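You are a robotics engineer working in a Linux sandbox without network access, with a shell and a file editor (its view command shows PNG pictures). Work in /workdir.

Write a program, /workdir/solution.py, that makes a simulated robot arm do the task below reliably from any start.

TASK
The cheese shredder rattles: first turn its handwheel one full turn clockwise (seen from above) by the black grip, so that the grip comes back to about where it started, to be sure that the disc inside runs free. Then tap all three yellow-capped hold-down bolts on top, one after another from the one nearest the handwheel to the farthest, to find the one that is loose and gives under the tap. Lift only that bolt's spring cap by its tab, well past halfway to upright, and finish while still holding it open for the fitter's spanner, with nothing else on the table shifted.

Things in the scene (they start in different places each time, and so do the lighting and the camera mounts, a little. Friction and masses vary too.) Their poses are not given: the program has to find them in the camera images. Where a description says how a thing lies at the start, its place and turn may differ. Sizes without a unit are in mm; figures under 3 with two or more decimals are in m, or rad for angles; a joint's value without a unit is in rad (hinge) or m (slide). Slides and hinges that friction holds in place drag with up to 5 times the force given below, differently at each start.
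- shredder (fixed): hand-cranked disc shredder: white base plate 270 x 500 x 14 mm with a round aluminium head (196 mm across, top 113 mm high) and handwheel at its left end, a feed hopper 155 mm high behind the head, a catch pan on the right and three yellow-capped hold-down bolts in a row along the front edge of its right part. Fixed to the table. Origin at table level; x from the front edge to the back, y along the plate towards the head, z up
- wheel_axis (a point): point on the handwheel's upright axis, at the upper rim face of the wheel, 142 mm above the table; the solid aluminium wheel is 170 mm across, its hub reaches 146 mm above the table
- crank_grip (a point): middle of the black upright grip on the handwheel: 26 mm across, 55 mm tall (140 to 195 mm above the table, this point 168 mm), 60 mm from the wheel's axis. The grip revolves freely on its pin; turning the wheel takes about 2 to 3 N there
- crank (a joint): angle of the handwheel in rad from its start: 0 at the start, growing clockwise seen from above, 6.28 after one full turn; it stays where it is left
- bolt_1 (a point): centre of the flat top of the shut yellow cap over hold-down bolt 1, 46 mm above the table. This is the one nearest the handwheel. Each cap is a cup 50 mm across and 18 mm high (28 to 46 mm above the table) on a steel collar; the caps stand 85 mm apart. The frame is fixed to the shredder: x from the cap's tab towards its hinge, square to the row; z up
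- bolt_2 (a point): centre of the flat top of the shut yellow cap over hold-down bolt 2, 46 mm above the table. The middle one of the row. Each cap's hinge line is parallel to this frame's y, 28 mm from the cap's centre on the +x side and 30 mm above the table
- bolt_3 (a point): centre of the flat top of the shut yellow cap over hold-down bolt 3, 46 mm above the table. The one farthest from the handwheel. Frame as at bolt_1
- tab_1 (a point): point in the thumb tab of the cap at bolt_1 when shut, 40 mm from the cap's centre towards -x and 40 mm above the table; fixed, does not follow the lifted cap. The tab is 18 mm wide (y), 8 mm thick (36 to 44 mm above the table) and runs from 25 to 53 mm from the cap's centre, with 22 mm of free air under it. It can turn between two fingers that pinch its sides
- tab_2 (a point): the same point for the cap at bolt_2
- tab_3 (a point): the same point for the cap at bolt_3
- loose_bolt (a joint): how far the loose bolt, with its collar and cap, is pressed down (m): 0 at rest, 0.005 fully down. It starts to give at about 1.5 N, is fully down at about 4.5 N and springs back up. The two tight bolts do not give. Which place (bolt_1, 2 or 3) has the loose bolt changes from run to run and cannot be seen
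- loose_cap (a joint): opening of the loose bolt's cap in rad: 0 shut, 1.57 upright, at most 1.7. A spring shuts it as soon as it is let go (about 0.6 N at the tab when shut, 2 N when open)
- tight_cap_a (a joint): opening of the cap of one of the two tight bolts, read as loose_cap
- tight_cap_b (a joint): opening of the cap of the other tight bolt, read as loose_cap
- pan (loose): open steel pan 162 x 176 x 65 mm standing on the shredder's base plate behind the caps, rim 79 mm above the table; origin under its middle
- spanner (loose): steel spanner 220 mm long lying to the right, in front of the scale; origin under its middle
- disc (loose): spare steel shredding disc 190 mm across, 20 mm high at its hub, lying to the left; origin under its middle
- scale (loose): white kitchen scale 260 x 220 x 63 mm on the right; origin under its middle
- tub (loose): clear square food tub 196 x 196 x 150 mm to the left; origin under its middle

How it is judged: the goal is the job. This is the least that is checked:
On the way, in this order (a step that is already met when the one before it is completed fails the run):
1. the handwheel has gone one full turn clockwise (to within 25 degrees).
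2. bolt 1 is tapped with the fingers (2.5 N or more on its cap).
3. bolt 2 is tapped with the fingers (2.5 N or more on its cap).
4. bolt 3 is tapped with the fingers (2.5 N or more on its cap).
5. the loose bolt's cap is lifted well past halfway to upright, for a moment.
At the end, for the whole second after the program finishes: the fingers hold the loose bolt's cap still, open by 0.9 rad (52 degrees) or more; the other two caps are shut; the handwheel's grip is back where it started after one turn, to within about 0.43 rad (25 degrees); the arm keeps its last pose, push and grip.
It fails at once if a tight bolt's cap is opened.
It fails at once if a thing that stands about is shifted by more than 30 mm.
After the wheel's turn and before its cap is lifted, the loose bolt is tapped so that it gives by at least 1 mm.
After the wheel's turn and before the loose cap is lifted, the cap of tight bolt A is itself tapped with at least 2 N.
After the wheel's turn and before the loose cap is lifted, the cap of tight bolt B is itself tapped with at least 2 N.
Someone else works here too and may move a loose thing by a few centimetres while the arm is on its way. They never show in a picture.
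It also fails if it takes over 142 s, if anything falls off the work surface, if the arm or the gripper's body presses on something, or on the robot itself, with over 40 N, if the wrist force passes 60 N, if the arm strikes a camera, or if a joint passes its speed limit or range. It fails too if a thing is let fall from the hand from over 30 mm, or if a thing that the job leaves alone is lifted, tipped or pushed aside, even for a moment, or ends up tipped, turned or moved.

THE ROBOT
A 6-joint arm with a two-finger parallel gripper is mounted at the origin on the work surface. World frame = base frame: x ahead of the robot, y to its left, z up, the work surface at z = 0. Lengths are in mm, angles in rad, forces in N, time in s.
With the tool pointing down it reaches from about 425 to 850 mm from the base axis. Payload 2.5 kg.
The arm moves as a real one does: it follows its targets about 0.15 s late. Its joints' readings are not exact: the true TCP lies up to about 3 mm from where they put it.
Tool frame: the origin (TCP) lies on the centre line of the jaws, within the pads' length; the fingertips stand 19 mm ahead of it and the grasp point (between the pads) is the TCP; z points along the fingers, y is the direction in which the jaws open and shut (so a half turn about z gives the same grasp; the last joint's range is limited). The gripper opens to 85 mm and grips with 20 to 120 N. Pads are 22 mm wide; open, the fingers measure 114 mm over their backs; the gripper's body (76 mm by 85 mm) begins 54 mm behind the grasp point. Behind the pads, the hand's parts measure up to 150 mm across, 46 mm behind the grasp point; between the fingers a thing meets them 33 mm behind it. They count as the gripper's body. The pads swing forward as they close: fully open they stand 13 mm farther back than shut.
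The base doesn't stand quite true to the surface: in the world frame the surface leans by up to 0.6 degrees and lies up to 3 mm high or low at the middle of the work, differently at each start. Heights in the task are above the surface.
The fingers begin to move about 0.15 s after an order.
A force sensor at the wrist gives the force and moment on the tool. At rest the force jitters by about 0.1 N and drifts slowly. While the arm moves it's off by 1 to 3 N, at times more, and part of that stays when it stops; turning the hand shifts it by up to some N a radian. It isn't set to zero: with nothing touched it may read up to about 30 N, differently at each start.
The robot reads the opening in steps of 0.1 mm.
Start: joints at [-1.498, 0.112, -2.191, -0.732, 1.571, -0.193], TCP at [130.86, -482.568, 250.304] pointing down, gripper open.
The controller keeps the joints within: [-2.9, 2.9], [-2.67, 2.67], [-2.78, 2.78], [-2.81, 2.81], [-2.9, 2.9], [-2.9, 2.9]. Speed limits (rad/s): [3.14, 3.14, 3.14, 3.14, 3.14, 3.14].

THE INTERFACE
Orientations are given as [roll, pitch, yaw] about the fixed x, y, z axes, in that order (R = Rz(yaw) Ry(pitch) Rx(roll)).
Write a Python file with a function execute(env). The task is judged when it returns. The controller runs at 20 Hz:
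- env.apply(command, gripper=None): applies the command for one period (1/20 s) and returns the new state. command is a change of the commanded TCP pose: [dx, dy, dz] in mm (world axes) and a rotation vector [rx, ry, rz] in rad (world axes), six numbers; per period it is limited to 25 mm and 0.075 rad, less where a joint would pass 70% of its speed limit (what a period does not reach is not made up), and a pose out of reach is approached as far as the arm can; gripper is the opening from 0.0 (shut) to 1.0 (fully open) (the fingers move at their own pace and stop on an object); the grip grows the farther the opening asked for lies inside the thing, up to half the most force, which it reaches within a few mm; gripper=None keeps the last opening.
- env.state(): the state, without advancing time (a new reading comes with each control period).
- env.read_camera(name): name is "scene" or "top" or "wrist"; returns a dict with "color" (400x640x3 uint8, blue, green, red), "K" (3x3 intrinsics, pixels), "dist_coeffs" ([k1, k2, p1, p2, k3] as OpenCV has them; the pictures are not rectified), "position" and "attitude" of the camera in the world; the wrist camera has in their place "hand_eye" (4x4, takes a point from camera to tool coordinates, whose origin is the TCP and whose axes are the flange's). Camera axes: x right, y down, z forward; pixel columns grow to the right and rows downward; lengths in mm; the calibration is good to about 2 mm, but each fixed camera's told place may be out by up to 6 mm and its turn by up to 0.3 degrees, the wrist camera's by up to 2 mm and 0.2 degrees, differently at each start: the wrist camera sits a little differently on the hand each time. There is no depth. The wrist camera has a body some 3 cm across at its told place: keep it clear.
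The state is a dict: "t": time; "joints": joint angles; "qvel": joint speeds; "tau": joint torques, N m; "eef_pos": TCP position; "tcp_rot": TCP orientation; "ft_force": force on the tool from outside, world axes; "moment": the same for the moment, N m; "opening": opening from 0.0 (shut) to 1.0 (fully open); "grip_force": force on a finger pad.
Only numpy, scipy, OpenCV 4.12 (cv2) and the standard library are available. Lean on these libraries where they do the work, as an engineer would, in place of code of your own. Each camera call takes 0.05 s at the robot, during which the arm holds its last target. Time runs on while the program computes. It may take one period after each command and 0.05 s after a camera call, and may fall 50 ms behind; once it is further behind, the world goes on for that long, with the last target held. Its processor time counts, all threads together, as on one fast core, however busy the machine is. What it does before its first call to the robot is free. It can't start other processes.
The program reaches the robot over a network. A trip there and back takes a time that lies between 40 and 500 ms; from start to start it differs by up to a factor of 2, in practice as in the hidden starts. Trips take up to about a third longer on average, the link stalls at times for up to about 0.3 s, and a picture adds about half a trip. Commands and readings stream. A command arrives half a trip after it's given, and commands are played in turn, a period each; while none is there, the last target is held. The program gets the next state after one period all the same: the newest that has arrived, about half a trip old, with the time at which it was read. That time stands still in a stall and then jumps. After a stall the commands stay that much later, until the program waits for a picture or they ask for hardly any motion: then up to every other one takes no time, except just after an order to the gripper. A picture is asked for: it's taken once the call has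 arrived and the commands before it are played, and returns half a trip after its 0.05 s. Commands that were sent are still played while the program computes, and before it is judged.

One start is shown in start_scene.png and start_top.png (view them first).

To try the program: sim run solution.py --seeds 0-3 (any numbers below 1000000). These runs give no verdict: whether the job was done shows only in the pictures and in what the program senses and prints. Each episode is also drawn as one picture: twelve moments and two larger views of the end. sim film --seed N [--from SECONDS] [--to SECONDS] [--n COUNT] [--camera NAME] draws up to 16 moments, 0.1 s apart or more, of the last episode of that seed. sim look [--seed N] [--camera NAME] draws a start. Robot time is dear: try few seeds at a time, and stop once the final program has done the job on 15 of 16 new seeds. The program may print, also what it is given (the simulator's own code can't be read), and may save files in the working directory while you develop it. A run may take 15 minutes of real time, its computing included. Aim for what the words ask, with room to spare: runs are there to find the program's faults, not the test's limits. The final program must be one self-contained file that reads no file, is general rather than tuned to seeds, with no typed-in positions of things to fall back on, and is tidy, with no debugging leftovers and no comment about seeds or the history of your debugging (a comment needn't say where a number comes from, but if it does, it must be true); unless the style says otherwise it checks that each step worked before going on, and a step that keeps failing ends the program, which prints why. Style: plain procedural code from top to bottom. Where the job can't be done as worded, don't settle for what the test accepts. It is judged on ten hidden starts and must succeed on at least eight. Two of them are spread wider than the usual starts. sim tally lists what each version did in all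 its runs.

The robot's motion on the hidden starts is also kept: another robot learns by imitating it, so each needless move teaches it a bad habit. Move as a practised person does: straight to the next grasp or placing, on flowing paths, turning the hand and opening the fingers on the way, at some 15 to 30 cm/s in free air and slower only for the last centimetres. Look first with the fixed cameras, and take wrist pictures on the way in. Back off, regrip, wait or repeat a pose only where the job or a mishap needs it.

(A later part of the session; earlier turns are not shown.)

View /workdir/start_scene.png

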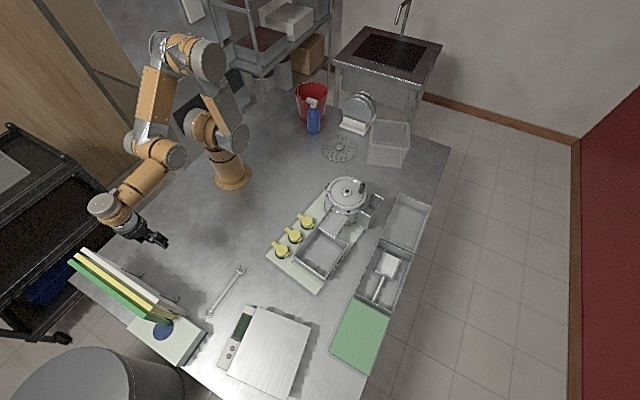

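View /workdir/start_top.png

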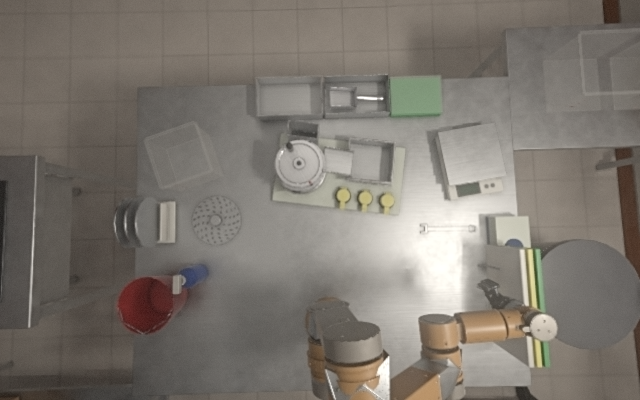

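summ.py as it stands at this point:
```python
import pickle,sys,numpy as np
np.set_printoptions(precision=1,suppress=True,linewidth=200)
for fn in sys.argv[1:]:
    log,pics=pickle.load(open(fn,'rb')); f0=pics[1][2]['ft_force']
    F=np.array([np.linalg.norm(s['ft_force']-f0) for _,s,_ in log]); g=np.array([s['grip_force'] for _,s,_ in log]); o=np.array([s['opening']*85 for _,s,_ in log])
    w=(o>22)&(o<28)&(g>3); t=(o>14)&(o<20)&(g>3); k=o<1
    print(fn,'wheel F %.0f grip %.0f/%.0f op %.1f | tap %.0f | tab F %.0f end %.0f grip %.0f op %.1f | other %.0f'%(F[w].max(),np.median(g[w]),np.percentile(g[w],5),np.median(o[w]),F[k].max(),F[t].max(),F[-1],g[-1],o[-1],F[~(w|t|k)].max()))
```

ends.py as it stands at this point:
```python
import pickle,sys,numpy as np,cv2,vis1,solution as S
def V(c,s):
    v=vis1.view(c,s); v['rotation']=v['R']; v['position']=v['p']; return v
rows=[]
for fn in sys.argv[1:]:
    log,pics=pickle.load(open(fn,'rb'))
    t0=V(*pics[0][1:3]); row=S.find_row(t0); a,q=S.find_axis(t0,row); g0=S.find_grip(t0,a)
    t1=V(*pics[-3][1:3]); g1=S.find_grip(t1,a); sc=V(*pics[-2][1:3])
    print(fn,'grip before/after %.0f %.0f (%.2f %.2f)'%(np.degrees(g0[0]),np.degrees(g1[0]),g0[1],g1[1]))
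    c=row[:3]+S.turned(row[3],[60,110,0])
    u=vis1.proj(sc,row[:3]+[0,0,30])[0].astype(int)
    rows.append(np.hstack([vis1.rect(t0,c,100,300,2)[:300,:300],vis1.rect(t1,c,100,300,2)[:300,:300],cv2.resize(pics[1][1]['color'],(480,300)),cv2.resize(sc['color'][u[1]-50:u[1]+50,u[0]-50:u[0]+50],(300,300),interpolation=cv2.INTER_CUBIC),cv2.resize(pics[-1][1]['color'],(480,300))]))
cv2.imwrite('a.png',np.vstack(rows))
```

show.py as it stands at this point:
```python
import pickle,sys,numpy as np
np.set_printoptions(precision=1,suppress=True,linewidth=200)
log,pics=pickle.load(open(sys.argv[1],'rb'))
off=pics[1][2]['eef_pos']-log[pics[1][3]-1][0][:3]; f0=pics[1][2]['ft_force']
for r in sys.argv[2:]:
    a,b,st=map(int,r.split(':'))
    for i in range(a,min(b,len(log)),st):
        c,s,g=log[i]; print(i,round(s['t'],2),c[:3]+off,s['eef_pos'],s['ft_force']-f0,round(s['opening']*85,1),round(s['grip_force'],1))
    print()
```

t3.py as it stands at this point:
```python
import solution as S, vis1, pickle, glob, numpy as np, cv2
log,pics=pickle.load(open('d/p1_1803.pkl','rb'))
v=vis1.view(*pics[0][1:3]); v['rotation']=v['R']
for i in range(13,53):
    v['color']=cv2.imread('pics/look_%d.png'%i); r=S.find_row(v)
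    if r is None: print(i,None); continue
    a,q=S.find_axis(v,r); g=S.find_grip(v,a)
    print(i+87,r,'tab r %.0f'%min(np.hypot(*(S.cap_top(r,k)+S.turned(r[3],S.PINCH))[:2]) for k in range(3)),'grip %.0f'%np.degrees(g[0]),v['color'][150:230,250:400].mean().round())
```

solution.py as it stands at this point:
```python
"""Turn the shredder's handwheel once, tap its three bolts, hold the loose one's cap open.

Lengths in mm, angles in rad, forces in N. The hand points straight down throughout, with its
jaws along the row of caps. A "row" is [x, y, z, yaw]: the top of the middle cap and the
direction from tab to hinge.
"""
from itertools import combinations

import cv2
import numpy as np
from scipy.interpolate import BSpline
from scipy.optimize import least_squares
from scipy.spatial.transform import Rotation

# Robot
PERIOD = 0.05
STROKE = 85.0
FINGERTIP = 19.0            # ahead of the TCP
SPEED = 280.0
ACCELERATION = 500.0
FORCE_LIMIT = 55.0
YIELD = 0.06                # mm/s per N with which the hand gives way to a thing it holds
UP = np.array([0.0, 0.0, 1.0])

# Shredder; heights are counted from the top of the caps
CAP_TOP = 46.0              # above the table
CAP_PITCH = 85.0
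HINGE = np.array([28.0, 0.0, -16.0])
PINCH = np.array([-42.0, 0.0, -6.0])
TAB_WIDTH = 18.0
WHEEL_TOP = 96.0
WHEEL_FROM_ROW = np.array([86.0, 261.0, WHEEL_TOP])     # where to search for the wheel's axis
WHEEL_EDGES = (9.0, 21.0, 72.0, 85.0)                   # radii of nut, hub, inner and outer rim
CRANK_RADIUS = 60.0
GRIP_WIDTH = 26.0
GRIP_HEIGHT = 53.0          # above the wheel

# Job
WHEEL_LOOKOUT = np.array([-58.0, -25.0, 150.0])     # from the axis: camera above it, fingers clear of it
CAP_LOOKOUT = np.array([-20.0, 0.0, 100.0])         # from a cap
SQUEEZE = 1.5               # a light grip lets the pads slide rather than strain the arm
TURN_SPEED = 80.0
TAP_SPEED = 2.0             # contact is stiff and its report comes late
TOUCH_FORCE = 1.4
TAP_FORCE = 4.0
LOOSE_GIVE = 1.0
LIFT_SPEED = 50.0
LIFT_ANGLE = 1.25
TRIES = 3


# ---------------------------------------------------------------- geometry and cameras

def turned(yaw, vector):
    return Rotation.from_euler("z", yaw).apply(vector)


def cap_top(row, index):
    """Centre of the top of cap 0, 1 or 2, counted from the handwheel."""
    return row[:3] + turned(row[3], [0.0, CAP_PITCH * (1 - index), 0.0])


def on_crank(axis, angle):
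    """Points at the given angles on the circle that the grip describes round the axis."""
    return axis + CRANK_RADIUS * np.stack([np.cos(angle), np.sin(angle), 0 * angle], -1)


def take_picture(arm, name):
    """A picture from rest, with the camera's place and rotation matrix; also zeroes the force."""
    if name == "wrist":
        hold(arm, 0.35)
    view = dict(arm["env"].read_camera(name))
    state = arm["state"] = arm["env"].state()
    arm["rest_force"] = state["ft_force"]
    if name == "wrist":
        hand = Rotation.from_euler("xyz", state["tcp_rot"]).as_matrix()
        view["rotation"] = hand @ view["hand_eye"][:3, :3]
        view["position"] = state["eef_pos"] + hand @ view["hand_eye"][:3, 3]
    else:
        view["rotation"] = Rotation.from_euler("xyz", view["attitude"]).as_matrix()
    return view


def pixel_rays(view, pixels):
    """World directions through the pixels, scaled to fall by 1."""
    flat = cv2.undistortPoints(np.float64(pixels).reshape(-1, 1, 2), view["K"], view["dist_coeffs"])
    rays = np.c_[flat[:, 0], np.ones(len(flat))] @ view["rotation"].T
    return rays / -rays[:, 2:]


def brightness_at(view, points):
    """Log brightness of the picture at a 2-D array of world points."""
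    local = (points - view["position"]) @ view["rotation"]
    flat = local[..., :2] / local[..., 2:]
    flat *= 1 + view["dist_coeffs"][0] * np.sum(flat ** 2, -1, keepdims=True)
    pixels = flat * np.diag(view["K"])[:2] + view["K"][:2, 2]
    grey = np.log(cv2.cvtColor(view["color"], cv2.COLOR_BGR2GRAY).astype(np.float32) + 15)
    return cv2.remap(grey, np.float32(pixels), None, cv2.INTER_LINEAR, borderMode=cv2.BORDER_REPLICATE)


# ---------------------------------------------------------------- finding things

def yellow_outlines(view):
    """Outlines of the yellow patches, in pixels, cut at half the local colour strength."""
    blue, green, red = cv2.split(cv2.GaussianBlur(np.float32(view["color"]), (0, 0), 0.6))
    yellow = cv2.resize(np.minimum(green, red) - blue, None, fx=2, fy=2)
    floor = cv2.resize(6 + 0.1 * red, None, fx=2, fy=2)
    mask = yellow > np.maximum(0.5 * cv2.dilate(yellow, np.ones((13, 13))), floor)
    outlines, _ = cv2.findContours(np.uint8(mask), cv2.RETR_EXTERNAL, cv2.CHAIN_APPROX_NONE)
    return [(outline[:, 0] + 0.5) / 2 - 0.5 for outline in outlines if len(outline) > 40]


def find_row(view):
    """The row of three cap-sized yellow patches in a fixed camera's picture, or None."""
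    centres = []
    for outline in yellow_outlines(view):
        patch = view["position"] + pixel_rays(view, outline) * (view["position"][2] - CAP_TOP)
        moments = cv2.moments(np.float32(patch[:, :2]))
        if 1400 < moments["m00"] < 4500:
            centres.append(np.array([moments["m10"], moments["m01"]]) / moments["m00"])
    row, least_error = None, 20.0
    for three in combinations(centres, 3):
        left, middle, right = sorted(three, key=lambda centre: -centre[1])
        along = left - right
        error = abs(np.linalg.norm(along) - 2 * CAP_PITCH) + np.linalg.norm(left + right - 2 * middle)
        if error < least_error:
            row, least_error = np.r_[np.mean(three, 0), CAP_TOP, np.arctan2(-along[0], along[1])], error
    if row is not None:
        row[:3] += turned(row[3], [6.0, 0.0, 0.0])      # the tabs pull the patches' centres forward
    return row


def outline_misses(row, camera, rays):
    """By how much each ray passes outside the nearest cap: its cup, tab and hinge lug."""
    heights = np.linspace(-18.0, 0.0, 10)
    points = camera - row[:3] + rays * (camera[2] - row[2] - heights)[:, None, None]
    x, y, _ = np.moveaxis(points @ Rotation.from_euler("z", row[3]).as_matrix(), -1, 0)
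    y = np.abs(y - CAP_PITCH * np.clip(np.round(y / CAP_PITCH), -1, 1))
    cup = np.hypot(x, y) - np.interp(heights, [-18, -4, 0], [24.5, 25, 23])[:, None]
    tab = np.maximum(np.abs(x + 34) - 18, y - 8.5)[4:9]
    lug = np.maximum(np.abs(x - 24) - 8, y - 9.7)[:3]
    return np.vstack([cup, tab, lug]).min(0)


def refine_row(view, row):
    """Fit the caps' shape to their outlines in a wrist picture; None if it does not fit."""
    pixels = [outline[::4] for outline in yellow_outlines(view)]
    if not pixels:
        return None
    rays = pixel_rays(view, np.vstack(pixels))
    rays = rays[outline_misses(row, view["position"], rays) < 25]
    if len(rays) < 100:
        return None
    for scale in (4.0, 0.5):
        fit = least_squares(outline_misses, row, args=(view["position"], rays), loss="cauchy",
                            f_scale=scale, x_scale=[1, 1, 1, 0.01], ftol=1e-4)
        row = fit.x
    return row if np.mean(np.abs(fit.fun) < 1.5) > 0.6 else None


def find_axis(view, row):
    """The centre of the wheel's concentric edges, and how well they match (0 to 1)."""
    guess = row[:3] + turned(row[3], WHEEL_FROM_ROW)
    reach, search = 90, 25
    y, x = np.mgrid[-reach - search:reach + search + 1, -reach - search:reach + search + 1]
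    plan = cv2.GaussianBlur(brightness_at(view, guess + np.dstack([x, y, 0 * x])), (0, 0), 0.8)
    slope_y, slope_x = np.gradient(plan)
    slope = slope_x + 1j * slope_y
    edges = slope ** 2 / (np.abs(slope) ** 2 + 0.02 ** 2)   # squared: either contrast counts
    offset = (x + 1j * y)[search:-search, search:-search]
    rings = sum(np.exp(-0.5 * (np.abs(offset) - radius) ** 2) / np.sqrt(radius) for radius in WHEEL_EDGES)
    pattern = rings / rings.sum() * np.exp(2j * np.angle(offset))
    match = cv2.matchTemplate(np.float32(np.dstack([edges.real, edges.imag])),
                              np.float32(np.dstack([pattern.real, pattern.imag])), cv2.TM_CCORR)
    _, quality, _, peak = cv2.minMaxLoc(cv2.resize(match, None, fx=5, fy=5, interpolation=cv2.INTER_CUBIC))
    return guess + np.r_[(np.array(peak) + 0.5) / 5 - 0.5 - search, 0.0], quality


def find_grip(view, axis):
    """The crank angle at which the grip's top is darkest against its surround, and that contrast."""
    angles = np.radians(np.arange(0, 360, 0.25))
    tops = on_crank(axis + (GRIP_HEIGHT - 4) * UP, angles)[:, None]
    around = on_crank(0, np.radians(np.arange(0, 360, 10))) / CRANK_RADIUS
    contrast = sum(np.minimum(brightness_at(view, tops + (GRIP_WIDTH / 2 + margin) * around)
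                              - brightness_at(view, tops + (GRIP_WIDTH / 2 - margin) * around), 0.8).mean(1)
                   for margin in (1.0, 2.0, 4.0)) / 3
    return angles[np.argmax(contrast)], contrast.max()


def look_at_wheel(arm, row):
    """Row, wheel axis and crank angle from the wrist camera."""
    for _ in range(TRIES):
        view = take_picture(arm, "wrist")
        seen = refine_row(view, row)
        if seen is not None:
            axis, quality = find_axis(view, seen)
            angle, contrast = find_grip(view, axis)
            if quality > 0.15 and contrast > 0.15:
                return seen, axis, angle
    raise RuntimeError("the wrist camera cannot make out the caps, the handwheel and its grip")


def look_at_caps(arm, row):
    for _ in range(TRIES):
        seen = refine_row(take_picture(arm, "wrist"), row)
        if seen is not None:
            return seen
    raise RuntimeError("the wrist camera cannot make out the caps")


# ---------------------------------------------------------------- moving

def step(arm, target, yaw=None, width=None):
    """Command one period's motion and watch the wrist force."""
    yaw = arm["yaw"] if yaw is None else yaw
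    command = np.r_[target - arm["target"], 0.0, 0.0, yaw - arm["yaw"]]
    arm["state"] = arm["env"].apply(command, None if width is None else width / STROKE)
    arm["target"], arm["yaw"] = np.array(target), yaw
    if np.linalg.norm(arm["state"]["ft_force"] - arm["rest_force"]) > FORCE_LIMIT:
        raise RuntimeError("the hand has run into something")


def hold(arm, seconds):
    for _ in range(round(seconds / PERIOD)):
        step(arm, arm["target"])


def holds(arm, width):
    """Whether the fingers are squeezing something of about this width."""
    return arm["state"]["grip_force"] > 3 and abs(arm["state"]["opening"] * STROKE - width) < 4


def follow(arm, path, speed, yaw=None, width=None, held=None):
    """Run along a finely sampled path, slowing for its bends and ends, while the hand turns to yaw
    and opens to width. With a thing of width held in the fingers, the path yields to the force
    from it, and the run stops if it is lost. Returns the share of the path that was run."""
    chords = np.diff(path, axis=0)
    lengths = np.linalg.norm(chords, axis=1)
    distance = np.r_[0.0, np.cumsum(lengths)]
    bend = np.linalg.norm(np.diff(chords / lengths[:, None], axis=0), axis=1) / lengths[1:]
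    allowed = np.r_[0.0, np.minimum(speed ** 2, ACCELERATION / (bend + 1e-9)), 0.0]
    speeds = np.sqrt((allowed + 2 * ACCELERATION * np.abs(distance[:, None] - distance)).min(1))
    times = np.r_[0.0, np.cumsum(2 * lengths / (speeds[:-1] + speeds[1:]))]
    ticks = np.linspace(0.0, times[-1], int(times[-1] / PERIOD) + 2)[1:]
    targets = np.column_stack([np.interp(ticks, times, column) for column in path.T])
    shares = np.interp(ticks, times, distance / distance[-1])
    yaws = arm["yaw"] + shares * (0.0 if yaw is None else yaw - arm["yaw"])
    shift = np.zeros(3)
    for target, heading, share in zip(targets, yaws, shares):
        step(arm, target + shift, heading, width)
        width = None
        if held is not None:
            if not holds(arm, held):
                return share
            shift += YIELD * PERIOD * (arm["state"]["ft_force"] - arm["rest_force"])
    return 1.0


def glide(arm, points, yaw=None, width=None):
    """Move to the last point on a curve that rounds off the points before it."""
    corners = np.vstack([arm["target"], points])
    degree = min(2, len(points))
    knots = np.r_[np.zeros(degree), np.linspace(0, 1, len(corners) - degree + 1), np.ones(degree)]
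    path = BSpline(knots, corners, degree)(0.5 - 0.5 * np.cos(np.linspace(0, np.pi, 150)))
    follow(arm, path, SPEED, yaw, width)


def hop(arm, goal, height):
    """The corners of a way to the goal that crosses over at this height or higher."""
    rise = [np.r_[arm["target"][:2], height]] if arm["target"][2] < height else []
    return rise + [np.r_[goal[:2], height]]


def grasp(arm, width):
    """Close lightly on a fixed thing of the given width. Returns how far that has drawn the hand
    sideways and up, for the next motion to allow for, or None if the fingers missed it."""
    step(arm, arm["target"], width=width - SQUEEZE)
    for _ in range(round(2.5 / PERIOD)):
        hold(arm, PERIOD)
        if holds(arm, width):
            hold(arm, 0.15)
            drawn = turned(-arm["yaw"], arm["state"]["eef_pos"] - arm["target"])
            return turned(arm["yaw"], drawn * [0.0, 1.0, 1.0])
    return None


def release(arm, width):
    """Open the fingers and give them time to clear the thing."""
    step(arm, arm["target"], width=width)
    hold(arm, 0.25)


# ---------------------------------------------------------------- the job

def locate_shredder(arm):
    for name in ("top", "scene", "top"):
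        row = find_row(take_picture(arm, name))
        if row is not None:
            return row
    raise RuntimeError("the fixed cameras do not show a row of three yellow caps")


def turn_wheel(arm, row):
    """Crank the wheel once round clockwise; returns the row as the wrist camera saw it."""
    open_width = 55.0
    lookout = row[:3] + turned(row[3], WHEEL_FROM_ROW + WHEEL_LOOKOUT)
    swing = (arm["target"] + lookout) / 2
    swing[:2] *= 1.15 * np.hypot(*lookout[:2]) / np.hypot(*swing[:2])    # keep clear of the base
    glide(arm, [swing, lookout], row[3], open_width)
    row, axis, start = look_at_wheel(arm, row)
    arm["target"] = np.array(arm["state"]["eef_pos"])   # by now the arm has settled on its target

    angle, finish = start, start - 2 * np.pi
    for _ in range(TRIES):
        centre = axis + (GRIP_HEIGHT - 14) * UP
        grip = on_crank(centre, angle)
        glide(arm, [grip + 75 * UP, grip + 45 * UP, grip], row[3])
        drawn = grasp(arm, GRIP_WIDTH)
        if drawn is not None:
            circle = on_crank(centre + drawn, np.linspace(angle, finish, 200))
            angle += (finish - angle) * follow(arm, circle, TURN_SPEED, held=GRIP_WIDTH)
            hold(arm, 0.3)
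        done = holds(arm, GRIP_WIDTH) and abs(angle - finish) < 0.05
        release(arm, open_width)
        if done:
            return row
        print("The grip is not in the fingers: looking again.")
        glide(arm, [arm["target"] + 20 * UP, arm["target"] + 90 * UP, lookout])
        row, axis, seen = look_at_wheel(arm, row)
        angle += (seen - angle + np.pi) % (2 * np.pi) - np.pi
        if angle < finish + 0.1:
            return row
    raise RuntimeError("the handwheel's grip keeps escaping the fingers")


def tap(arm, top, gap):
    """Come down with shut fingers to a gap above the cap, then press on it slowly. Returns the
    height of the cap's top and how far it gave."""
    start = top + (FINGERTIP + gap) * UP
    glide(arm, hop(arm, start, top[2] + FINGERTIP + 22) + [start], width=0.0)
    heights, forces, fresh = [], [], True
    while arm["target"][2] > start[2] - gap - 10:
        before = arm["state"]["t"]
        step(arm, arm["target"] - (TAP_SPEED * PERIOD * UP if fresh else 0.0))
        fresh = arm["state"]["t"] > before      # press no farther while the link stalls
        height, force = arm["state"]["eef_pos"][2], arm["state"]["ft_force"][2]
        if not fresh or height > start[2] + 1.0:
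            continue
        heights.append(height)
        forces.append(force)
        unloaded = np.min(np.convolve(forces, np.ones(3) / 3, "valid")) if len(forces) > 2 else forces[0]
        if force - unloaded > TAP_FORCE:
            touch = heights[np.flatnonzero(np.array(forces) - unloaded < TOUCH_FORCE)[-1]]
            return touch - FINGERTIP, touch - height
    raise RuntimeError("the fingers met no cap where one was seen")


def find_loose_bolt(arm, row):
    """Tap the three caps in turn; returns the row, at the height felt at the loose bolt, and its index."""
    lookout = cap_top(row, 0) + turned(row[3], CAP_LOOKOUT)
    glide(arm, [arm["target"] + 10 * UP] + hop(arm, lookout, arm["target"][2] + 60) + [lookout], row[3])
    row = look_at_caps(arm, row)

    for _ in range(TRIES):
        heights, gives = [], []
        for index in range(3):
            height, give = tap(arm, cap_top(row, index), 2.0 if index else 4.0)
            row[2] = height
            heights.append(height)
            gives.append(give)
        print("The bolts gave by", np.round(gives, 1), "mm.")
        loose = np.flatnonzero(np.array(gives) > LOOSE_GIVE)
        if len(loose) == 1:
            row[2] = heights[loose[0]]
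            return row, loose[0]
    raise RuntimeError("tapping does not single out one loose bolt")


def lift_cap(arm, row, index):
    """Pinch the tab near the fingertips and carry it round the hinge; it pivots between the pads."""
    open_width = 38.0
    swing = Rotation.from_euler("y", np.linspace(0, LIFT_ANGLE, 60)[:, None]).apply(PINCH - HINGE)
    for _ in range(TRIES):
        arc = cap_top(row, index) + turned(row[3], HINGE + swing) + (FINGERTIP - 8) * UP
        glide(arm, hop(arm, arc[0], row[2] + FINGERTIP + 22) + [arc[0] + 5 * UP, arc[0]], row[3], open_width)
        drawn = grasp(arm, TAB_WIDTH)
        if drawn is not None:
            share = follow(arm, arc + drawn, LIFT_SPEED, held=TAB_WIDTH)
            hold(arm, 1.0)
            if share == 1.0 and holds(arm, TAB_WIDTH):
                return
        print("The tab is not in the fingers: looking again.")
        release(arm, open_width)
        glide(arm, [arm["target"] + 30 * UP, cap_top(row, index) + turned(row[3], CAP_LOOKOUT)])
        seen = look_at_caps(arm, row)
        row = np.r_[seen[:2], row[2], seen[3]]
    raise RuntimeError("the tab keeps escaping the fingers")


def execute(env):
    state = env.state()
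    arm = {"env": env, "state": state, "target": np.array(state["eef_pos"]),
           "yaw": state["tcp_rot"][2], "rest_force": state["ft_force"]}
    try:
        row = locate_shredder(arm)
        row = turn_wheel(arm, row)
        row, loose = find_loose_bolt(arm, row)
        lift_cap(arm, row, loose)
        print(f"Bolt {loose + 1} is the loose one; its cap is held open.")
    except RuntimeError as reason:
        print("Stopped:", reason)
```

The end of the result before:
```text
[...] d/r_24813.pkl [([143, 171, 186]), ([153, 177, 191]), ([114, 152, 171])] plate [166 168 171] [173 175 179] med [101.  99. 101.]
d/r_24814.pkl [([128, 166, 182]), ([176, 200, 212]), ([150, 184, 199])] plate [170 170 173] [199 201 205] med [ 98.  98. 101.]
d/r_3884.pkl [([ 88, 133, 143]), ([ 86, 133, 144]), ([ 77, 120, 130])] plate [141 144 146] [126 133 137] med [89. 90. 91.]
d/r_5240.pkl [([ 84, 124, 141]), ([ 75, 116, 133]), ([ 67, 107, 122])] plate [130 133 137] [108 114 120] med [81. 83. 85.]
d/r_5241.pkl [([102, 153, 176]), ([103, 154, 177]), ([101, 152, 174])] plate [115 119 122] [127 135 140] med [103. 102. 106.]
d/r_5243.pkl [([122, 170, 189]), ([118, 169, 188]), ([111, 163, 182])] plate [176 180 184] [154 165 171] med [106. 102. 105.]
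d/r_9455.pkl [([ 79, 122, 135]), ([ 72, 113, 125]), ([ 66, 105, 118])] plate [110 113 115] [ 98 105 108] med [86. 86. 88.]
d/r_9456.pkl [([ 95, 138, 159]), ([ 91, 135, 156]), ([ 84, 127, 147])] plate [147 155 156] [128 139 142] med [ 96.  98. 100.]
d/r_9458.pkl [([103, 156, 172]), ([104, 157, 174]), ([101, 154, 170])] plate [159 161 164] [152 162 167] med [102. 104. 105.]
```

```bash
cd /workdir; python3 - <<'E'
s=open('/workdir/solution.py').read()
def rep(a,b):
    global s
    assert s.count(a)==1,a
    s=s.replace(a,b)
a=s.index('def yellow_outlines'); b=s.index('    outlines, _ =')
s=s[:a]+'''def yellow_outlines(view):
    """Outlines of the yellow patches, in pixels, cut halfway between patch and surround."""
    blue, green, red = cv2.split(cv2.GaussianBlur(np.float32(view["color"]), (0, 0), 0.6))
    yellow = (green + red) / 2 - blue
    yellow = cv2.resize(yellow - np.median(yellow[::4, ::4]), None, fx=2, fy=2)
    window = np.ones((13, 13))
    halfway = (cv2.dilate(yellow, window) + np.maximum(cv2.erode(yellow, window), 0)) / 2
    mask = yellow > np.maximum(halfway, LEAST_YELLOW)
'''+s[b:]
rep("# Job\n","# Job\nLEAST_YELLOW = 17.0         # low enough for a cap paled by glare\n")
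rep("< 1.5) > 0.6","< 1.5) > 0.5")
a=s.index('def look_at_wheel'); b=s.index('def look_at_caps')
s=s[:a]+'''def look_at_wheel(arm, row):
    """Wheel axis and crank angle from the wrist camera."""
    for _ in range(TRIES):
        view = take_picture(arm, "wrist")
        axis, quality = find_axis(view, row)
        angle, contrast = find_grip(view, axis)
        if quality > 0.15 and contrast > 0.15:
            return axis, angle
    raise RuntimeError("the wrist camera cannot make out the handwheel and its grip")


'''+s[b:]
rep("row, axis, start = look","axis, start = look"); rep("row, axis, seen = look","axis, seen = look")
rep('''once round clockwise; returns the row as the wrist camera saw it."""''','''once round clockwise by its grip."""''')
rep("        if done:\n            return row\n","        if done:\n            return\n"); rep("0.1:\n            return row\n","0.1:\n            return\n")
rep("        row = turn_wheel(arm, row)","        turn_wheel(arm, row)")
rep("reach, search = 90, 25","reach, search = 90, 30")
open('/workdir/solution.py','w').write(s)
E
cat > t6.py <<'E'
import pickle,glob,numpy as np,cv2,vis1,solution as S
def V(c,s):
    v=vis1.view(c,s); v['rotation']=v['R']; v['position']=v['p']; return v
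D={}
for fn in sorted(glob.glob('d/r_*')):
    log,pics=pickle.load(open(fn,'rb')); D[tuple(pics[0][1]['position'].round())]=(fn,log,pics)
top=V(*pics[0][1:3]); looks=[cv2.imread('pics/look_%d.png'%i) for i in range(1,53)]
for L in (10,13,17,22,27,32):
    S.LEAST_YELLOW=L
    a=sum(S.find_row(dict(top,color=im)) is None for im in looks); b=c=sc=0
    for fn,log,pics in D.values():
        r=S.find_row(V(*pics[0][1:3])); b+=r is None
        if r is not None: c+=S.refine_row(V(*pics[1][1:3]),r) is None
        if pics[-2][0]=='scene' and len(log)<200: sc+=S.find_row(V(*pics[-2][1:3])) is None
    print(L,'fail looks',a,'top',b,'far wrist',c,sc)
S.LEAST_YELLOW=17
for fn,log,pics in D.values():
    row=S.find_row(V(*pics[0][1:3])); v=V(*pics[1][1:3]); r=S.refine_row(v,row)
    a,q=S.find_axis(v,row); a2,q2=S.find_axis(v,r); g=S.find_grip(v,a); g2=S.find_grip(v,a2)
    t=''
    if len(log)>300:
        v2=V(*[p for p in pics[:-3] if p[0]=='wrist' and p[2]['eef_pos'][2]<200][0][1:3]); r2=S.refine_row(v2,row)
        rays=S.pixel_rays(v2,np.vstack(S.yellow_outlines(v2))); m=S.outline_misses(r2,v2['position'],rays)
        t=(r2,round(np.mean(abs(m[m<25])<1.5),2))
    print(fn,a-a2,round(q,2),round(q2,2),np.degrees(g[0]-g2[0]).round(1),g[1].round(2),'prior err',(a-row[:3]-S.turned(row[3],S.WHEEL_FROM_ROW))[:2],*t)
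E
python3 t6.py
```

```text
10 fail looks 0 top 0 far wrist 0 0
13 fail looks 0 top 0 far wrist 0 0
17 fail looks 0 top 0 far wrist 0 0
22 fail looks 0 top 0 far wrist 0 0
27 fail looks 1 top 1 far wrist 2 0
32 fail looks 3 top 1 far wrist 5 0
d/r_14727.pkl [-0.44 -0.47  2.31] 0.65 0.64 0.2 0.39 prior err [5.8 4.4] [ 489.5  -237.08   46.6     0.28] 0.65
d/r_14729.pkl [-0.81 -0.5   6.27] 0.69 0.64 -0.3 0.4 prior err [-4.4 -1.6] [ 518.43 -249.57   43.4     0.05] 0.76
d/r_9454.pkl [ 0.31 -0.03  2.89] 0.71 0.66 0.3 0.46 prior err [1.4 6.4] [ 475.01 -123.56   47.51    0.17] 0.7
Traceback (most recent call last):
  File "/workdir/t6.py", line 22, in <module>
    v2=V(*[p for p in pics[:-3] if p[0]=='wrist' and p[2]['eef_pos'][2]<200][0][1:3]); r2=S.refine_row(v2,row)
          ~~~~~~~~~~~~~~~~~~~~~~~~~~~~~~~~~~~~~~~~~~~~~~~~~~~~~~~~~~~~~~~~~~^^^
IndexError: list index out of range
```

```bash
cd /workdir; sed -i 's/pics\[:-3\]/pics/; s/for L in (10,13,17,22,27,32)/for L in ()/; s/LEAST_YELLOW=17/LEAST_YELLOW=15/' t6.py; sed -i 's/^LEAST_YELLOW = 17.0/LEAST_YELLOW = 15.0/' solution.py; python3 t6.py
```

```text
d/r_14727.pkl [-0.44 -0.47  2.31] 0.65 0.64 0.2 0.39 prior err [5.8 4.4] [ 489.47 -237.03   46.67    0.28] 0.65
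d/r_14729.pkl [-0.6  -0.46  5.98] 0.69 0.65 -0.5 0.4 prior err [-3.  -1.8] [ 518.45 -249.54   43.39    0.05] 0.76
d/r_9454.pkl [ 0.28 -0.03  2.91] 0.71 0.66 0.3 0.46 prior err [1.4 6.4] [ 475.01 -123.56   47.51    0.17] 0.7
d/r_3887.pkl [-0.69 -0.63  1.47] 0.69 0.69 0.5 0.38 prior err [ 8.4 -4.6] [ 477.49 -130.67   46.96    0.23] 0.87
d/r_17814.pkl [-0.62  0.32  4.38] 0.69 0.62 -0.3 0.38 prior err [1.6 3.4] [490.52  35.92  44.77   0.08] 0.93
d/r_24813.pkl [-0.11 -0.53  2.24] 0.69 0.69 0.5 0.51 prior err [6.4 4.6]
d/r_24814.pkl [-0.49 -1.48  4.82] 0.66 0.61 0.2 0.41 prior err [2.2 1.6]
d/r_3884.pkl [ 0.28 -0.18  0.14] 0.63 0.62 0.2 0.57 prior err [-3.6  1.6] [489.96 -68.05  48.14  -0.03] 0.75
d/r_5240.pkl [0.51 0.53 4.22] 0.65 0.62 -0.5 0.39 prior err [-4.8  2.6] [ 475.11 -131.33   44.65   -0.02] 0.93
d/r_5241.pkl [0.3  0.04 3.86] 0.71 0.69 1.0 0.48 prior err [1.4 5.4] [ 491.78 -229.73   44.25    0.1 ] 0.84
d/r_5243.pkl [-0.34 -0.01  0.09] 0.68 0.68 0.2 0.47 prior err [4.4 1.6] [471.73 -93.95  47.66  -0.17] 0.71
d/r_9455.pkl [ 0.24 -0.41 -0.43] 0.64 0.64 0.0 0.46 prior err [-0.6 -0.4] [ 505.97 -119.13   48.03    0.46] 0.89
d/r_9456.pkl [-0.49  0.21  2.99] 0.66 0.64 -0.5 0.48 prior err [1.  2.4] [508.02 -45.89  45.18   0.37] 0.88
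d/r_9458.pkl [-0.14  0.   -1.24] 0.75 0.76 0.0 0.47 prior err [-4.4 -4.6] [485.    14.1   49.42  -0.04] 0.96
```

```bash
cd /workdir; cat > t7.py <<'E'
import pickle,glob,numpy as np,cv2,vis1,solution as S
def V(c,s):
    v=vis1.view(c,s); v['rotation']=v['R']; v['position']=v['p']; return v
R=[]
for fn in ('d/r_14727.pkl','d/r_9454.pkl','d/r_5243.pkl'):
    log,pics=pickle.load(open(fn,'rb')); row=S.find_row(V(*pics[0][1:3])); v=V(*pics[2][1:3]); r=S.refine_row(v,row)
    uv=np.vstack(S.yellow_outlines(v)); m=S.outline_misses(r,v['position'],S.pixel_rays(v,uv))
    im=cv2.resize(v['color'],None,fx=3,fy=3,interpolation=cv2.INTER_CUBIC)
    for u,e in zip(uv,m): cv2.circle(im,tuple(int(a) for a in (u+.5)*3),1,(0,255,0) if abs(e)<1.5 else (0,0,255) if e>0 else (255,0,0),-1)
    R.append(im[350:850,800:1920])
cv2.imwrite('a.png',np.vstack(R))
E
python3 t7.py
```

View /workdir/a.png

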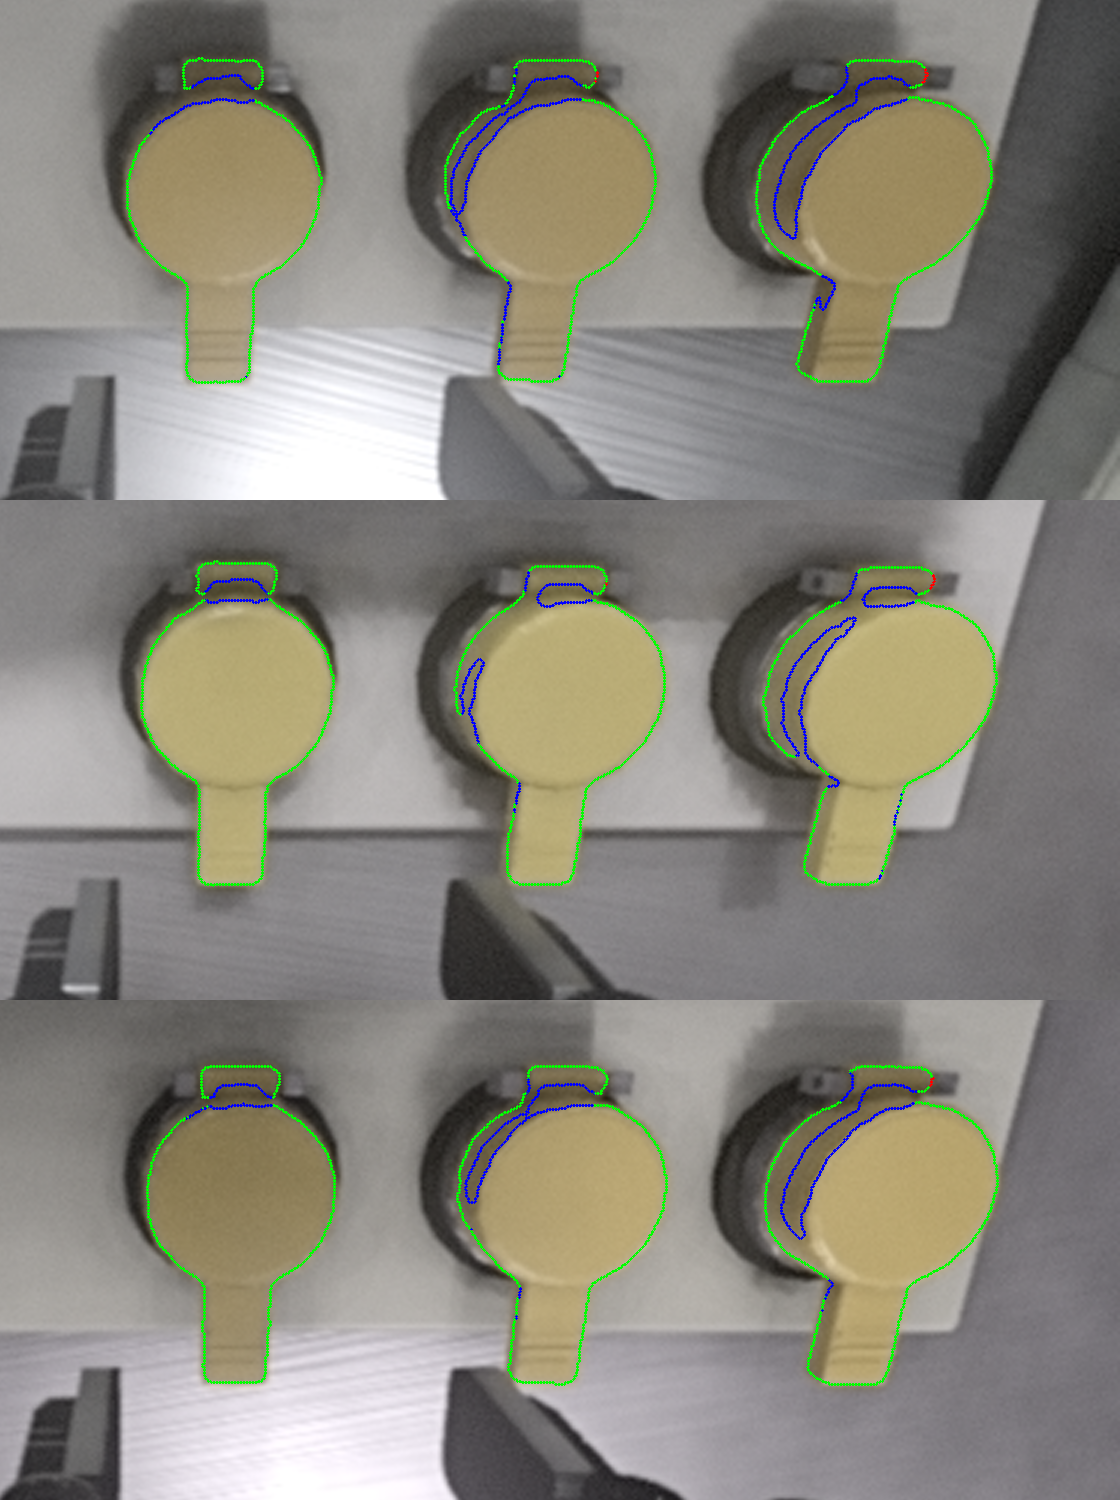

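```bash
cd /workdir; sed -i 's/np.maximum(cv2.erode(yellow, window), 0))/np.clip(cv2.erode(yellow, window), 0, LEAST_YELLOW \/ 2))/' solution.py; sed -i 's/for L in ()/for L in (10,15,22)/' t6.py; python3 t6.py; cat solution.py wrap.txt > dev.py;  sim run dev.py --seeds 5001,5005,5003 > out.txt; grep -v drawn out.txt; F=$(grep -o 'd/r_.*pkl' out.txt); python3 summ.py $F; python3 ends.py $F
```

```text
10 fail looks 0 top 0 far wrist 0 0
15 fail looks 0 top 0 far wrist 0 0
22 fail looks 0 top 0 far wrist 0 0
d/r_14727.pkl [-0.48 -0.3   2.08] 0.65 0.64 0.5 0.39 prior err [5.8 4.6] [ 489.54 -237.01   46.74    0.28] 0.92
d/r_14729.pkl [-0.61 -0.27  5.96] 0.69 0.65 -0.5 0.4 prior err [-3.  -1.8] [ 518.48 -249.53   43.45    0.05] 0.96
d/r_9454.pkl [-0.01  0.11  2.65] 0.71 0.66 0.3 0.46 prior err [1.4 6.4] [ 475.04 -123.53   47.54    0.17] 0.95
d/r_3887.pkl [-0.81 -0.59  1.52] 0.69 0.69 0.8 0.38 prior err [ 8.6 -4.6] [ 477.51 -130.69   46.93    0.23] 0.97
d/r_17814.pkl [-0.7   0.4   4.11] 0.69 0.63 -0.3 0.38 prior err [1.6 3.4] [490.51  35.89  44.74   0.08] 0.97
d/r_24813.pkl [ 0.16 -0.42  2.22] 0.69 0.69 0.0 0.52 prior err [6.4 4.8]
d/r_24814.pkl [-0.28 -1.26  4.67] 0.66 0.62 -0.2 0.41 prior err [2.2 1.6]
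d/r_3884.pkl [ 0.07 -0.03  0.14] 0.63 0.62 0.0 0.57 prior err [-3.8  1.6] [489.99 -68.06  48.07  -0.03] 0.97
d/r_5240.pkl [0.52 0.52 4.22] 0.65 0.62 -0.5 0.39 prior err [-4.8  2.6] [ 475.12 -131.33   44.67   -0.02] 0.98
d/r_5241.pkl [ 0.18 -0.02  3.81] 0.71 0.69 1.0 0.47 prior err [1.4 5.4] [ 491.83 -229.72   44.41    0.1 ] 0.93
d/r_5243.pkl [ 0.16  0.03 -0.15] 0.68 0.68 -0.2 0.47 prior err [4.4 1.6] [471.82 -93.91  47.87  -0.17] 0.97
d/r_9455.pkl [ 0.14 -0.31 -0.43] 0.64 0.64 0.0 0.46 prior err [-0.6 -0.2] [ 505.96 -119.11   48.09    0.46] 0.98
d/r_9456.pkl [-0.53  0.24  2.44] 0.66 0.64 -0.8 0.48 prior err [1.4 2.4] [508.05 -45.87  45.28   0.37] 0.98
d/r_9458.pkl [-0.08 -0.11 -1.44] 0.75 0.75 0.0 0.47 prior err [-4.4 -4.6] [484.98  14.11  49.49  -0.04] 0.97
seed 5001: ran (33.8 s)
  peaks (forces smoothed over 0.04 s; joint_speed as a share of its limit): {'wrist_N': 32.79, 'joint_speed': 0.27}
  printed:
    find_row 0 [ 498.08 -148.78   46.      0.18]
    find_axis 69 (array([538.3 , 124.98, 142.  ]), 0.6614410877227783)
    find_grip 69 (np.float64(5.214171140333059), np.float32(0.4123459))
    grasp 115 [ 0.17 -0.94  0.97]
    refine_row 270 [ 502.9  -146.61   43.65    0.19]
    tap 327 (np.float64(44.91200561201021), np.float64(0.1730740563112647))
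    tap 426 (np.float64(44.38606527935892), np.float64(3.9906331093188783))
    tap 490 (np.float64(43.45368192031416), np.float64(0.12573024530845345))
    The bolts gave by [0.2 4.  0.1] mm.
    grasp 532 [ 0.06 -0.29  0.71]
    Bolt 2 is the loose one; its cap is held open.
    d/r_26316.pkl
seed 5005: ran (32.86 s)
  peaks (forces smoothed over 0.04 s; joint_speed as a share of its limit): {'wrist_N': 19.23, 'joint_speed': 0.25}
  printed:
    find_row 0 [ 518.32 -131.33   46.     -0.02]
    find_axis 74 (array([615.08, 132.79, 142.  ]), 0.6869066953659058)
    find_grip 74 (np.float64(3.887720908817369), np.float32(0.51001364))
    grasp 112 [-0.02 -1.45  0.74]
    refine_row 266 [ 525.57 -127.69   47.92   -0.01]
    tap 346 (np.float64(46.831466452930755), np.float64(0.09952695262562372))
    tap 397 (np.float64(46.97747808403679), np.float64(0.08158280088385084))
    tap 478 (np.float64(47.205102597348684), np.float64(3.2983020287580658))
    The bolts gave by [0.1 0.1 3.3] mm.
    grasp 516 [-0.01 -0.68  0.71]
    Bolt 3 is the loose one; its cap is held open.
    d/r_26318.pkl
seed 5003: ran (34.63 s)
  peaks (forces smoothed over 0.04 s; joint_speed as a share of its limit): {'wrist_N': 40.26, 'joint_speed': 0.22}
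  printed:
    find_row 0 [ 533.07 -160.81   46.      0.07]
    find_axis 72 (array([602.39, 111.86, 142.  ]), 0.6681857109069824)
    find_grip 72 (np.float64(0.9512044423369096), np.float32(0.4470661))
    grasp 122 [ 0.11 -1.7   1.33]
    refine_row 283 [ 536.25 -154.59   45.52    0.07]
    tap 393 (np.float64(44.951761137266914), np.float64(3.7160145829926208))
    tap 446 (np.float64(45.023902076736306), np.float64(0.09668657061990871))
    tap 499 (np.float64(45.09389790566274), np.float64(0.13059245087666227))
    The bolts gave by [3.7 0.1 0.1] mm.
    grasp 546 [ 0.12 -1.55  0.69]
    Bolt 1 is the loose one; its cap is held open.
    d/r_26320.pkl
3 run
d/r_26316.pkl wheel F 34 grip 26/25 op 25.1 | tap 18 | tab F 10 end 7 grip 28 op 17.1 | other 4
d/r_26318.pkl wheel F 17 grip 29/28 op 25.1 | tap 20 | tab F 12 end 8 grip 30 op 17.1 | other 4
d/r_26320.pkl wheel F 42 grip 25/24 op 25.0 | tap 18 | tab F 10 end 7 grip 28 op 17.1 | other 4
d/r_26316.pkl grip before/after 295 294 (0.35 0.37)
d/r_26318.pkl grip before/after 220 221 (0.30 0.32)
d/r_26320.pkl grip before/after 60 62 (0.24 0.26)
```

```bash
cd /workdir; python3 show.py d/r_26320.pkl 116:245:3; python3 show.py d/r_26316.pkl 112:232:4;  python3 show.py d/r_14731.pkl 114:232:4
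```

```text
116 6.76 [637.2 160.7 181. ] [637.8 160.8 182.1] [ 0.1 -0.1 -0. ] 41.8 0.0
119 6.92 [637.2 160.7 181. ] [638.2 159.1 182.3] [-2.  -5.4  3.7] 25.0 24.2
122 7.07 [638.2 158.4 182.3] [638.1 159.1 182.3] [ 0.2 -6.9  2.6] 25.0 24.3
125 7.22 [644.6 152.9 182.4] [638.2 159.1 182.3] [-1.1 -5.6  3.2] 25.0 24.3
128 7.38 [652.2 143.6 182.4] [638.1 159.1 182.3] [-0.5 -6.1  2.9] 25.0 24.3
131 7.53 [657.9 133.1 182.4] [638.2 159.  182.3] [-3.6 -3.3  3.7] 25.0 24.3
134 7.67 [661.2 121.7 182.5] [642.1 156.2 182.3] [-12.4   0.    7.9] 25.0 24.7
137 7.83 [662.3 109.8 182.5] [649.4 149.1 182.3] [-9.9  3.1  6.9] 25.0 24.6
140 7.95 [661.   98.  182.6] [654.6 142.2 182.3] [-6.2  8.   3.8] 25.0 24.4
143 8.13 [657.4  86.7 182.6] [659.9 130.9 182.4] [ 8.9 13.9 -5.7] 25.0 23.9
146 8.27 [651.9  76.4 182.5] [662.4 121.1 182.5] [ 24.9  15.7 -15.7] 25.0 23.6
149 8.43 [644.4  67.4 182.4] [663.3 104.6 182.6] [ 37.1   7.8 -19.1] 25.0 23.2
152 8.58 [635.5  60.  182.2] [660.3  89.2 182.6] [ 30.9  -1.1 -15.6] 25.0 23.6
155 8.72 [625.1  54.6 182.1] [655.   77.7 182.5] [ 25.4  -3.7 -12.5] 25.0 24.0
158 8.88 [613.9  51.3 182. ] [647.2  67.4 182.5] [19.8 -5.8 -8.7] 25.0 24.4
161 9.03 [602.2  50.3 181.9] [638.2  59.7 182.6] [16.  -5.4 -6.9] 25.0 24.6
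164 9.17 [590.5  51.7 181.8] [629.1  54.5 182.6] [13.7 -6.8 -5.8] 25.0 24.8
167 9.32 [579.3  55.4 181.8] [617.3  50.6 182.6] [12.2 -6.8 -5.5] 25.0 24.9
170 9.47 [569.   61.3 181.7] [605.6  49.2 182.6] [10.3 -7.3 -4. ] 25.0 25.0
173 9.63 [560.2  69.1 181.7] [593.2  50.2 182.7] [ 8.8 -4.9 -3.1] 25.0 25.0
176 9.78 [553.   78.5 181.7] [582.6  53.2 182.7] [ 8.9 -5.9 -3.4] 25.0 25.0
179 9.93 [547.9  89.2 181.6] [571.7  58.9 182.8] [ 7.9 -6.  -2.7] 25.0 25.1
182 10.07 [544.9 100.6 181.6] [563.7  65.3 182.8] [ 6.5 -6.5 -2.4] 25.0 25.1
185 10.21 [544.3 112.5 181.6] [556.5  73.4 182.8] [ 5.3 -8.6 -1.1] 25.0 25.3
188 10.38 [546.  124.2 181.6] [550.2  84.2 182.8] [  1.4 -11.    1.3] 25.0 25.7
191 10.51 [550.  135.3 181.6] [546.9  93.9 182.7] [ -5.6 -11.5   7.4] 25.0 26.3
194 10.65 [556.1 145.4 181.7] [544.9 105.4 182.7] [-5.5 -9.1  5.3] 25.0 26.0
197 10.82 [564.  154.1 181.8] [545.8 119.8 182.7] [-9.2 -8.5  6.2] 25.0 26.2
200 10.97 [573.6 161.1 181.8] [549.2 131.9 182.7] [-10.   -6.4   6.6] 25.0 26.1
203 11.12 [584.3 166.  181.9] [554.9 142.6 182.6] [-9.3 -4.8  5.6] 25.0 26.0
206 11.27 [595.8 168.8 181.9] [562.1 151.4 182.6] [-8.7 -4.7  5.9] 25.0 26.0
209 11.43 [607.6 169.2 182. ] [571.8 159.4 182.6] [-7.9 -4.5  6.9] 25.0 26.0
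212 11.56 [619.3 167.2 182. ] [581.  164.4 182.5] [-8.8 -3.7  5.9] 25.0 26.0
215 11.71 [630.4 162.9 182.1] [592.2 167.9 182.5] [-8.8 -2.2  5.9] 25.0 26.0
218 11.88 [637.5 158.6 182.1] [605.7 169.3 182.4] [-10.1  -4.8   6.6] 25.0 26.0
221 12.03 [638.4 158.  182.2] [616.6 168.1 182.4] [-10.9  -4.5   8. ] 25.0 26.1
224 12.18 [638.4 158.  182.2] [628.1 164.5 182.3] [-11.8  -2.7   7.5] 25.0 26.1
227 12.32 [638.4 158.  182.2] [635.2 160.9 182.3] [-12.   -2.3   8.1] 25.0 26.1
230 12.46 [638.4 158.  182.2] [636.9 159.9 182.3] [-12.1  -1.9   8.6] 25.0 26.1
233 12.61 [638.4 158.  184.6] [637.1 159.8 182.3] [-12.2  -2.1   8.4] 25.0 26.1
236 12.74 [638.4 158.  197.2] [637.4 160.  182.2] [0.5 0.5 1.1] 28.5 0.0
239 12.93 [638.4 158.  214.9] [638.2 159.3 182.3] [0.1 0.1 0.1] 54.7 0.0
242 13.06 [636.4 154.5 225. ] [637.8 158.8 181.9] [0.  0.3 0. ] 55.0 0.0

112 6.57 [567.2  72.4 181. ] [567.7  71.5 182. ] [-1.4 -2.9  1.9] 25.1 26.0
116 6.76 [565.1  70.3 182. ] [567.8  71.5 181.9] [-2.4 -3.4  5.2] 25.1 26.2
120 6.96 [551.   65.3 182.1] [567.8  71.5 181.9] [-3.  -3.5  6.2] 25.1 26.3
124 7.16 [535.2  64.  182.1] [567.3  71.3 182. ] [11.2 -0.2 -2.6] 25.1 25.6
128 7.37 [519.7  67.  182.1] [555.9  66.4 182. ] [12.2 -1.8 -4. ] 25.1 25.7
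132 7.55 [505.6  73.9 182. ] [541.5  63.7 182. ] [11.5 -3.1 -3.9] 25.1 25.7
136 7.73 [493.8  84.3 182. ] [527.1  64.4 182. ] [ 9.9 -2.9 -4.6] 25.1 25.7
140 7.94 [485.1  97.4 181.9] [511.8  69.4 182.1] [ 9.  -4.5 -3.9] 25.1 25.8
144 8.16 [480.1 112.4 181.9] [498.2  78.6 182.2] [ 6.3 -7.9 -1.6] 25.1 26.1
148 8.36 [479.3 128.1 181.9] [488.5  89.8 182.2] [  1.9 -11.1   1.9] 25.1 26.8
152 8.55 [482.5 143.5 182. ] [482.3 102.4 182.2] [-10.6 -15.3  13.9] 25.1 28.2
156 8.77 [489.5 157.4 182.2] [478.6 120.4 182.2] [-21.5 -12.3  19.7] 25.1 28.6
160 8.97 [499.9 169.1 182.4] [480.4 138.9 182.4] [-21.1  -4.6  19.5] 25.1 28.1
164 9.17 [513.1 177.6 182.6] [486.6 154.2 182.6] [-16.   -1.4  14.4] 25.1 27.5
168 9.36 [528.  182.3 182.8] [495.9 166.2 182.7] [-12.7  -0.5  11.3] 25.1 27.2
172 9.56 [543.7 182.9 182.9] [508.3 175.7 182.8] [-11.4  -1.1  10.2] 25.1 27.0
176 9.76 [559.  179.3 183. ] [522.8 181.7 182.8] [-10.7  -1.3   9.1] 25.1 26.9
180 9.97 [572.9 171.8 183.2] [538.9 183.7 182.8] [-10.4  -2.4  10.6] 25.1 27.0
184 10.16 [584.3 160.8 183.3] [553.5 181.6 182.8] [-11.2  -2.3  10.7] 25.1 27.0
188 10.37 [592.4 147.3 183.4] [568.2 175.5 182.8] [-12.3   0.4  10.2] 25.1 27.0
192 10.54 [596.7 132.  183.5] [578.6 167.7 182.7] [-12.9   2.4  10.3] 25.1 26.9
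196 10.75 [596.8 116.2 183.6] [588.2 156.2 182.6] [-7.9  6.9  6.8] 25.1 26.6
200 10.95 [592.9 101.  183.7] [594.2 143.2 182.7] [ 4.3 12.4 -3. ] 25.0 25.8
204 11.14 [585.2  87.3 183.6] [597.2 127.8 182.6] [15.1 12.2 -6.8] 25.0 25.4
208 11.37 [574.3  76.1 183.5] [595.1 107.4 182.5] [ 21.8   5.5 -12.2] 25.0 25.2
212 11.57 [566.6  71.  183.4] [588.2  91.6 182.3] [ 18.    1.3 -11.2] 25.0 25.5
216 11.76 [566.6  71.  183.4] [578.3  79.5 182.2] [14.6 -0.8 -9.1] 25.0 25.7
220 11.96 [566.6  71.  183.4] [568.8  72.2 182.1] [12.  -1.5 -7.1] 25.0 25.8
224 12.15 [566.6  71.  183.4] [567.3  71.3 182.1] [12.2 -1.4 -7.1] 25.0 25.9
228 12.35 [566.6  71.  193.3] [566.9  71.5 181.9] [ 0.5 -0.  -0.5] 27.5 0.0

114 6.62 [559.3 122.2 181.3] [560.7 119.3 182.7] [-1.7 -8.3  6.6] 25.1 22.1
118 6.82 [559.1 116.9 182.7] [560.7 119.5 182.7] [ 1.1 -8.2  2.7] 25.0 24.2
122 7.03 [551.8 103.8 182.8] [560.6 119.5 182.7] [ 1.7 -8.6  2.4] 25.0 24.2
126 7.22 [540.8  92.3 182.8] [560.5 119.1 182.8] [ 7.2 -0.3 -3.6] 25.0 23.7
130 7.43 [527.4  84.2 182.7] [555.3 108.4 182.9] [17.4  1.3 -9.8] 25.0 23.7
134 7.59 [512.3  80.  182.6] [547.5  97.9 183. ] [14.7 -0.7 -9. ] 25.0 23.8
138 7.83 [496.6  79.8 182.5] [532.7  86.5 183.1] [11.9 -1.3 -6. ] 25.0 24.0
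142 8.03 [481.4  83.8 182.4] [517.5  80.7 183.3] [10.4 -2.6 -6. ] 25.0 24.2
146 8.22 [467.8  91.7 182.3] [503.2  79.2 183.4] [10.  -3.6 -5.9] 25.0 24.3
150 8.43 [456.7 102.9 182.3] [487.4  81.5 183.5] [ 9.6 -3.2 -4.6] 25.0 24.3
154 8.61 [449.  116.7 182.2] [474.5  87.1 183.6] [ 8.3 -4.6 -4.5] 25.0 24.4
158 8.82 [445.1 132.  182.2] [462.1  96.6 183.7] [ 5.9 -8.7 -1.5] 25.0 24.8
162 9.03 [445.4 147.7 182.2] [452.5 109.4 183.7] [ -2.6 -13.5   5.9] 25.0 25.7
166 9.22 [449.6 162.8 182.3] [447.1 123.2 183.6] [-17.9 -16.   21.4] 25.0 27.4
170 9.41 [457.6 176.2 182.6] [444.7 139.5 183.6] [-21.7  -9.5  19.2] 25.0 27.2
174 9.63 [468.8 187.1 182.8] [447.9 158.9 183.6] [-17.8  -4.6  15.3] 25.0 26.5
178 9.82 [482.6 194.6 182.9] [454.2 172.1 183.6] [-12.8  -3.2  11.7] 25.0 26.0
182 10.03 [497.9 198.2 183.1] [464.8 184.4 183.5] [-10.9  -2.3   8.1] 25.0 25.7
186 10.22 [513.6 197.6 183.2] [477.7 193.1 183.4] [-9.9 -1.7  7.3] 25.0 25.6
190 10.43 [528.7 193.  183.2] [492.4 198.1 183.3] [-9.9 -0.8  6.3] 25.0 25.5
194 10.63 [542.  184.4 183.3] [508.3 199.2 183.1] [-9.6 -2.1  5.3] 25.0 25.5
198 10.82 [552.6 172.7 183.4] [522.7 196.4 183. ] [-10.9   1.    6.1] 25.0 25.4
202 11.03 [559.7 158.6 183.5] [536.2 190.  182.9] [-10.5   2.5   5.2] 25.0 25.3
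206 11.22 [562.9 143.2 183.5] [547.5 180.6 182.8] [-6.8  7.8  2.3] 25.0 25.0
210 11.43 [562.  127.5 183.5] [556.2 168.3 182.9] [ 2.7 12.7 -6.4] 25.0 24.2
214 11.62 [559.6 118.5 183.4] [561.5 154.3 183. ] [ 18.8  15.4 -17.3] 25.0 23.3
218 11.83 [559.6 118.5 183.4] [563.4 135.4 183. ] [ 23.7   8.6 -15.6] 25.0 23.3
222 12.02 [559.6 118.5 183.4] [561.4 122.7 182.9] [ 20.6   3.5 -13.6] 25.0 23.7
226 12.22 [559.6 118.5 183.4] [560.8 120.7 183. ] [ 19.1   3.8 -12.7] 25.0 23.8
230 12.43 [559.6 118.5 193.2] [559.7 120.  182.6] [-1.1 -0.   0.5] 29.7 0.0
```

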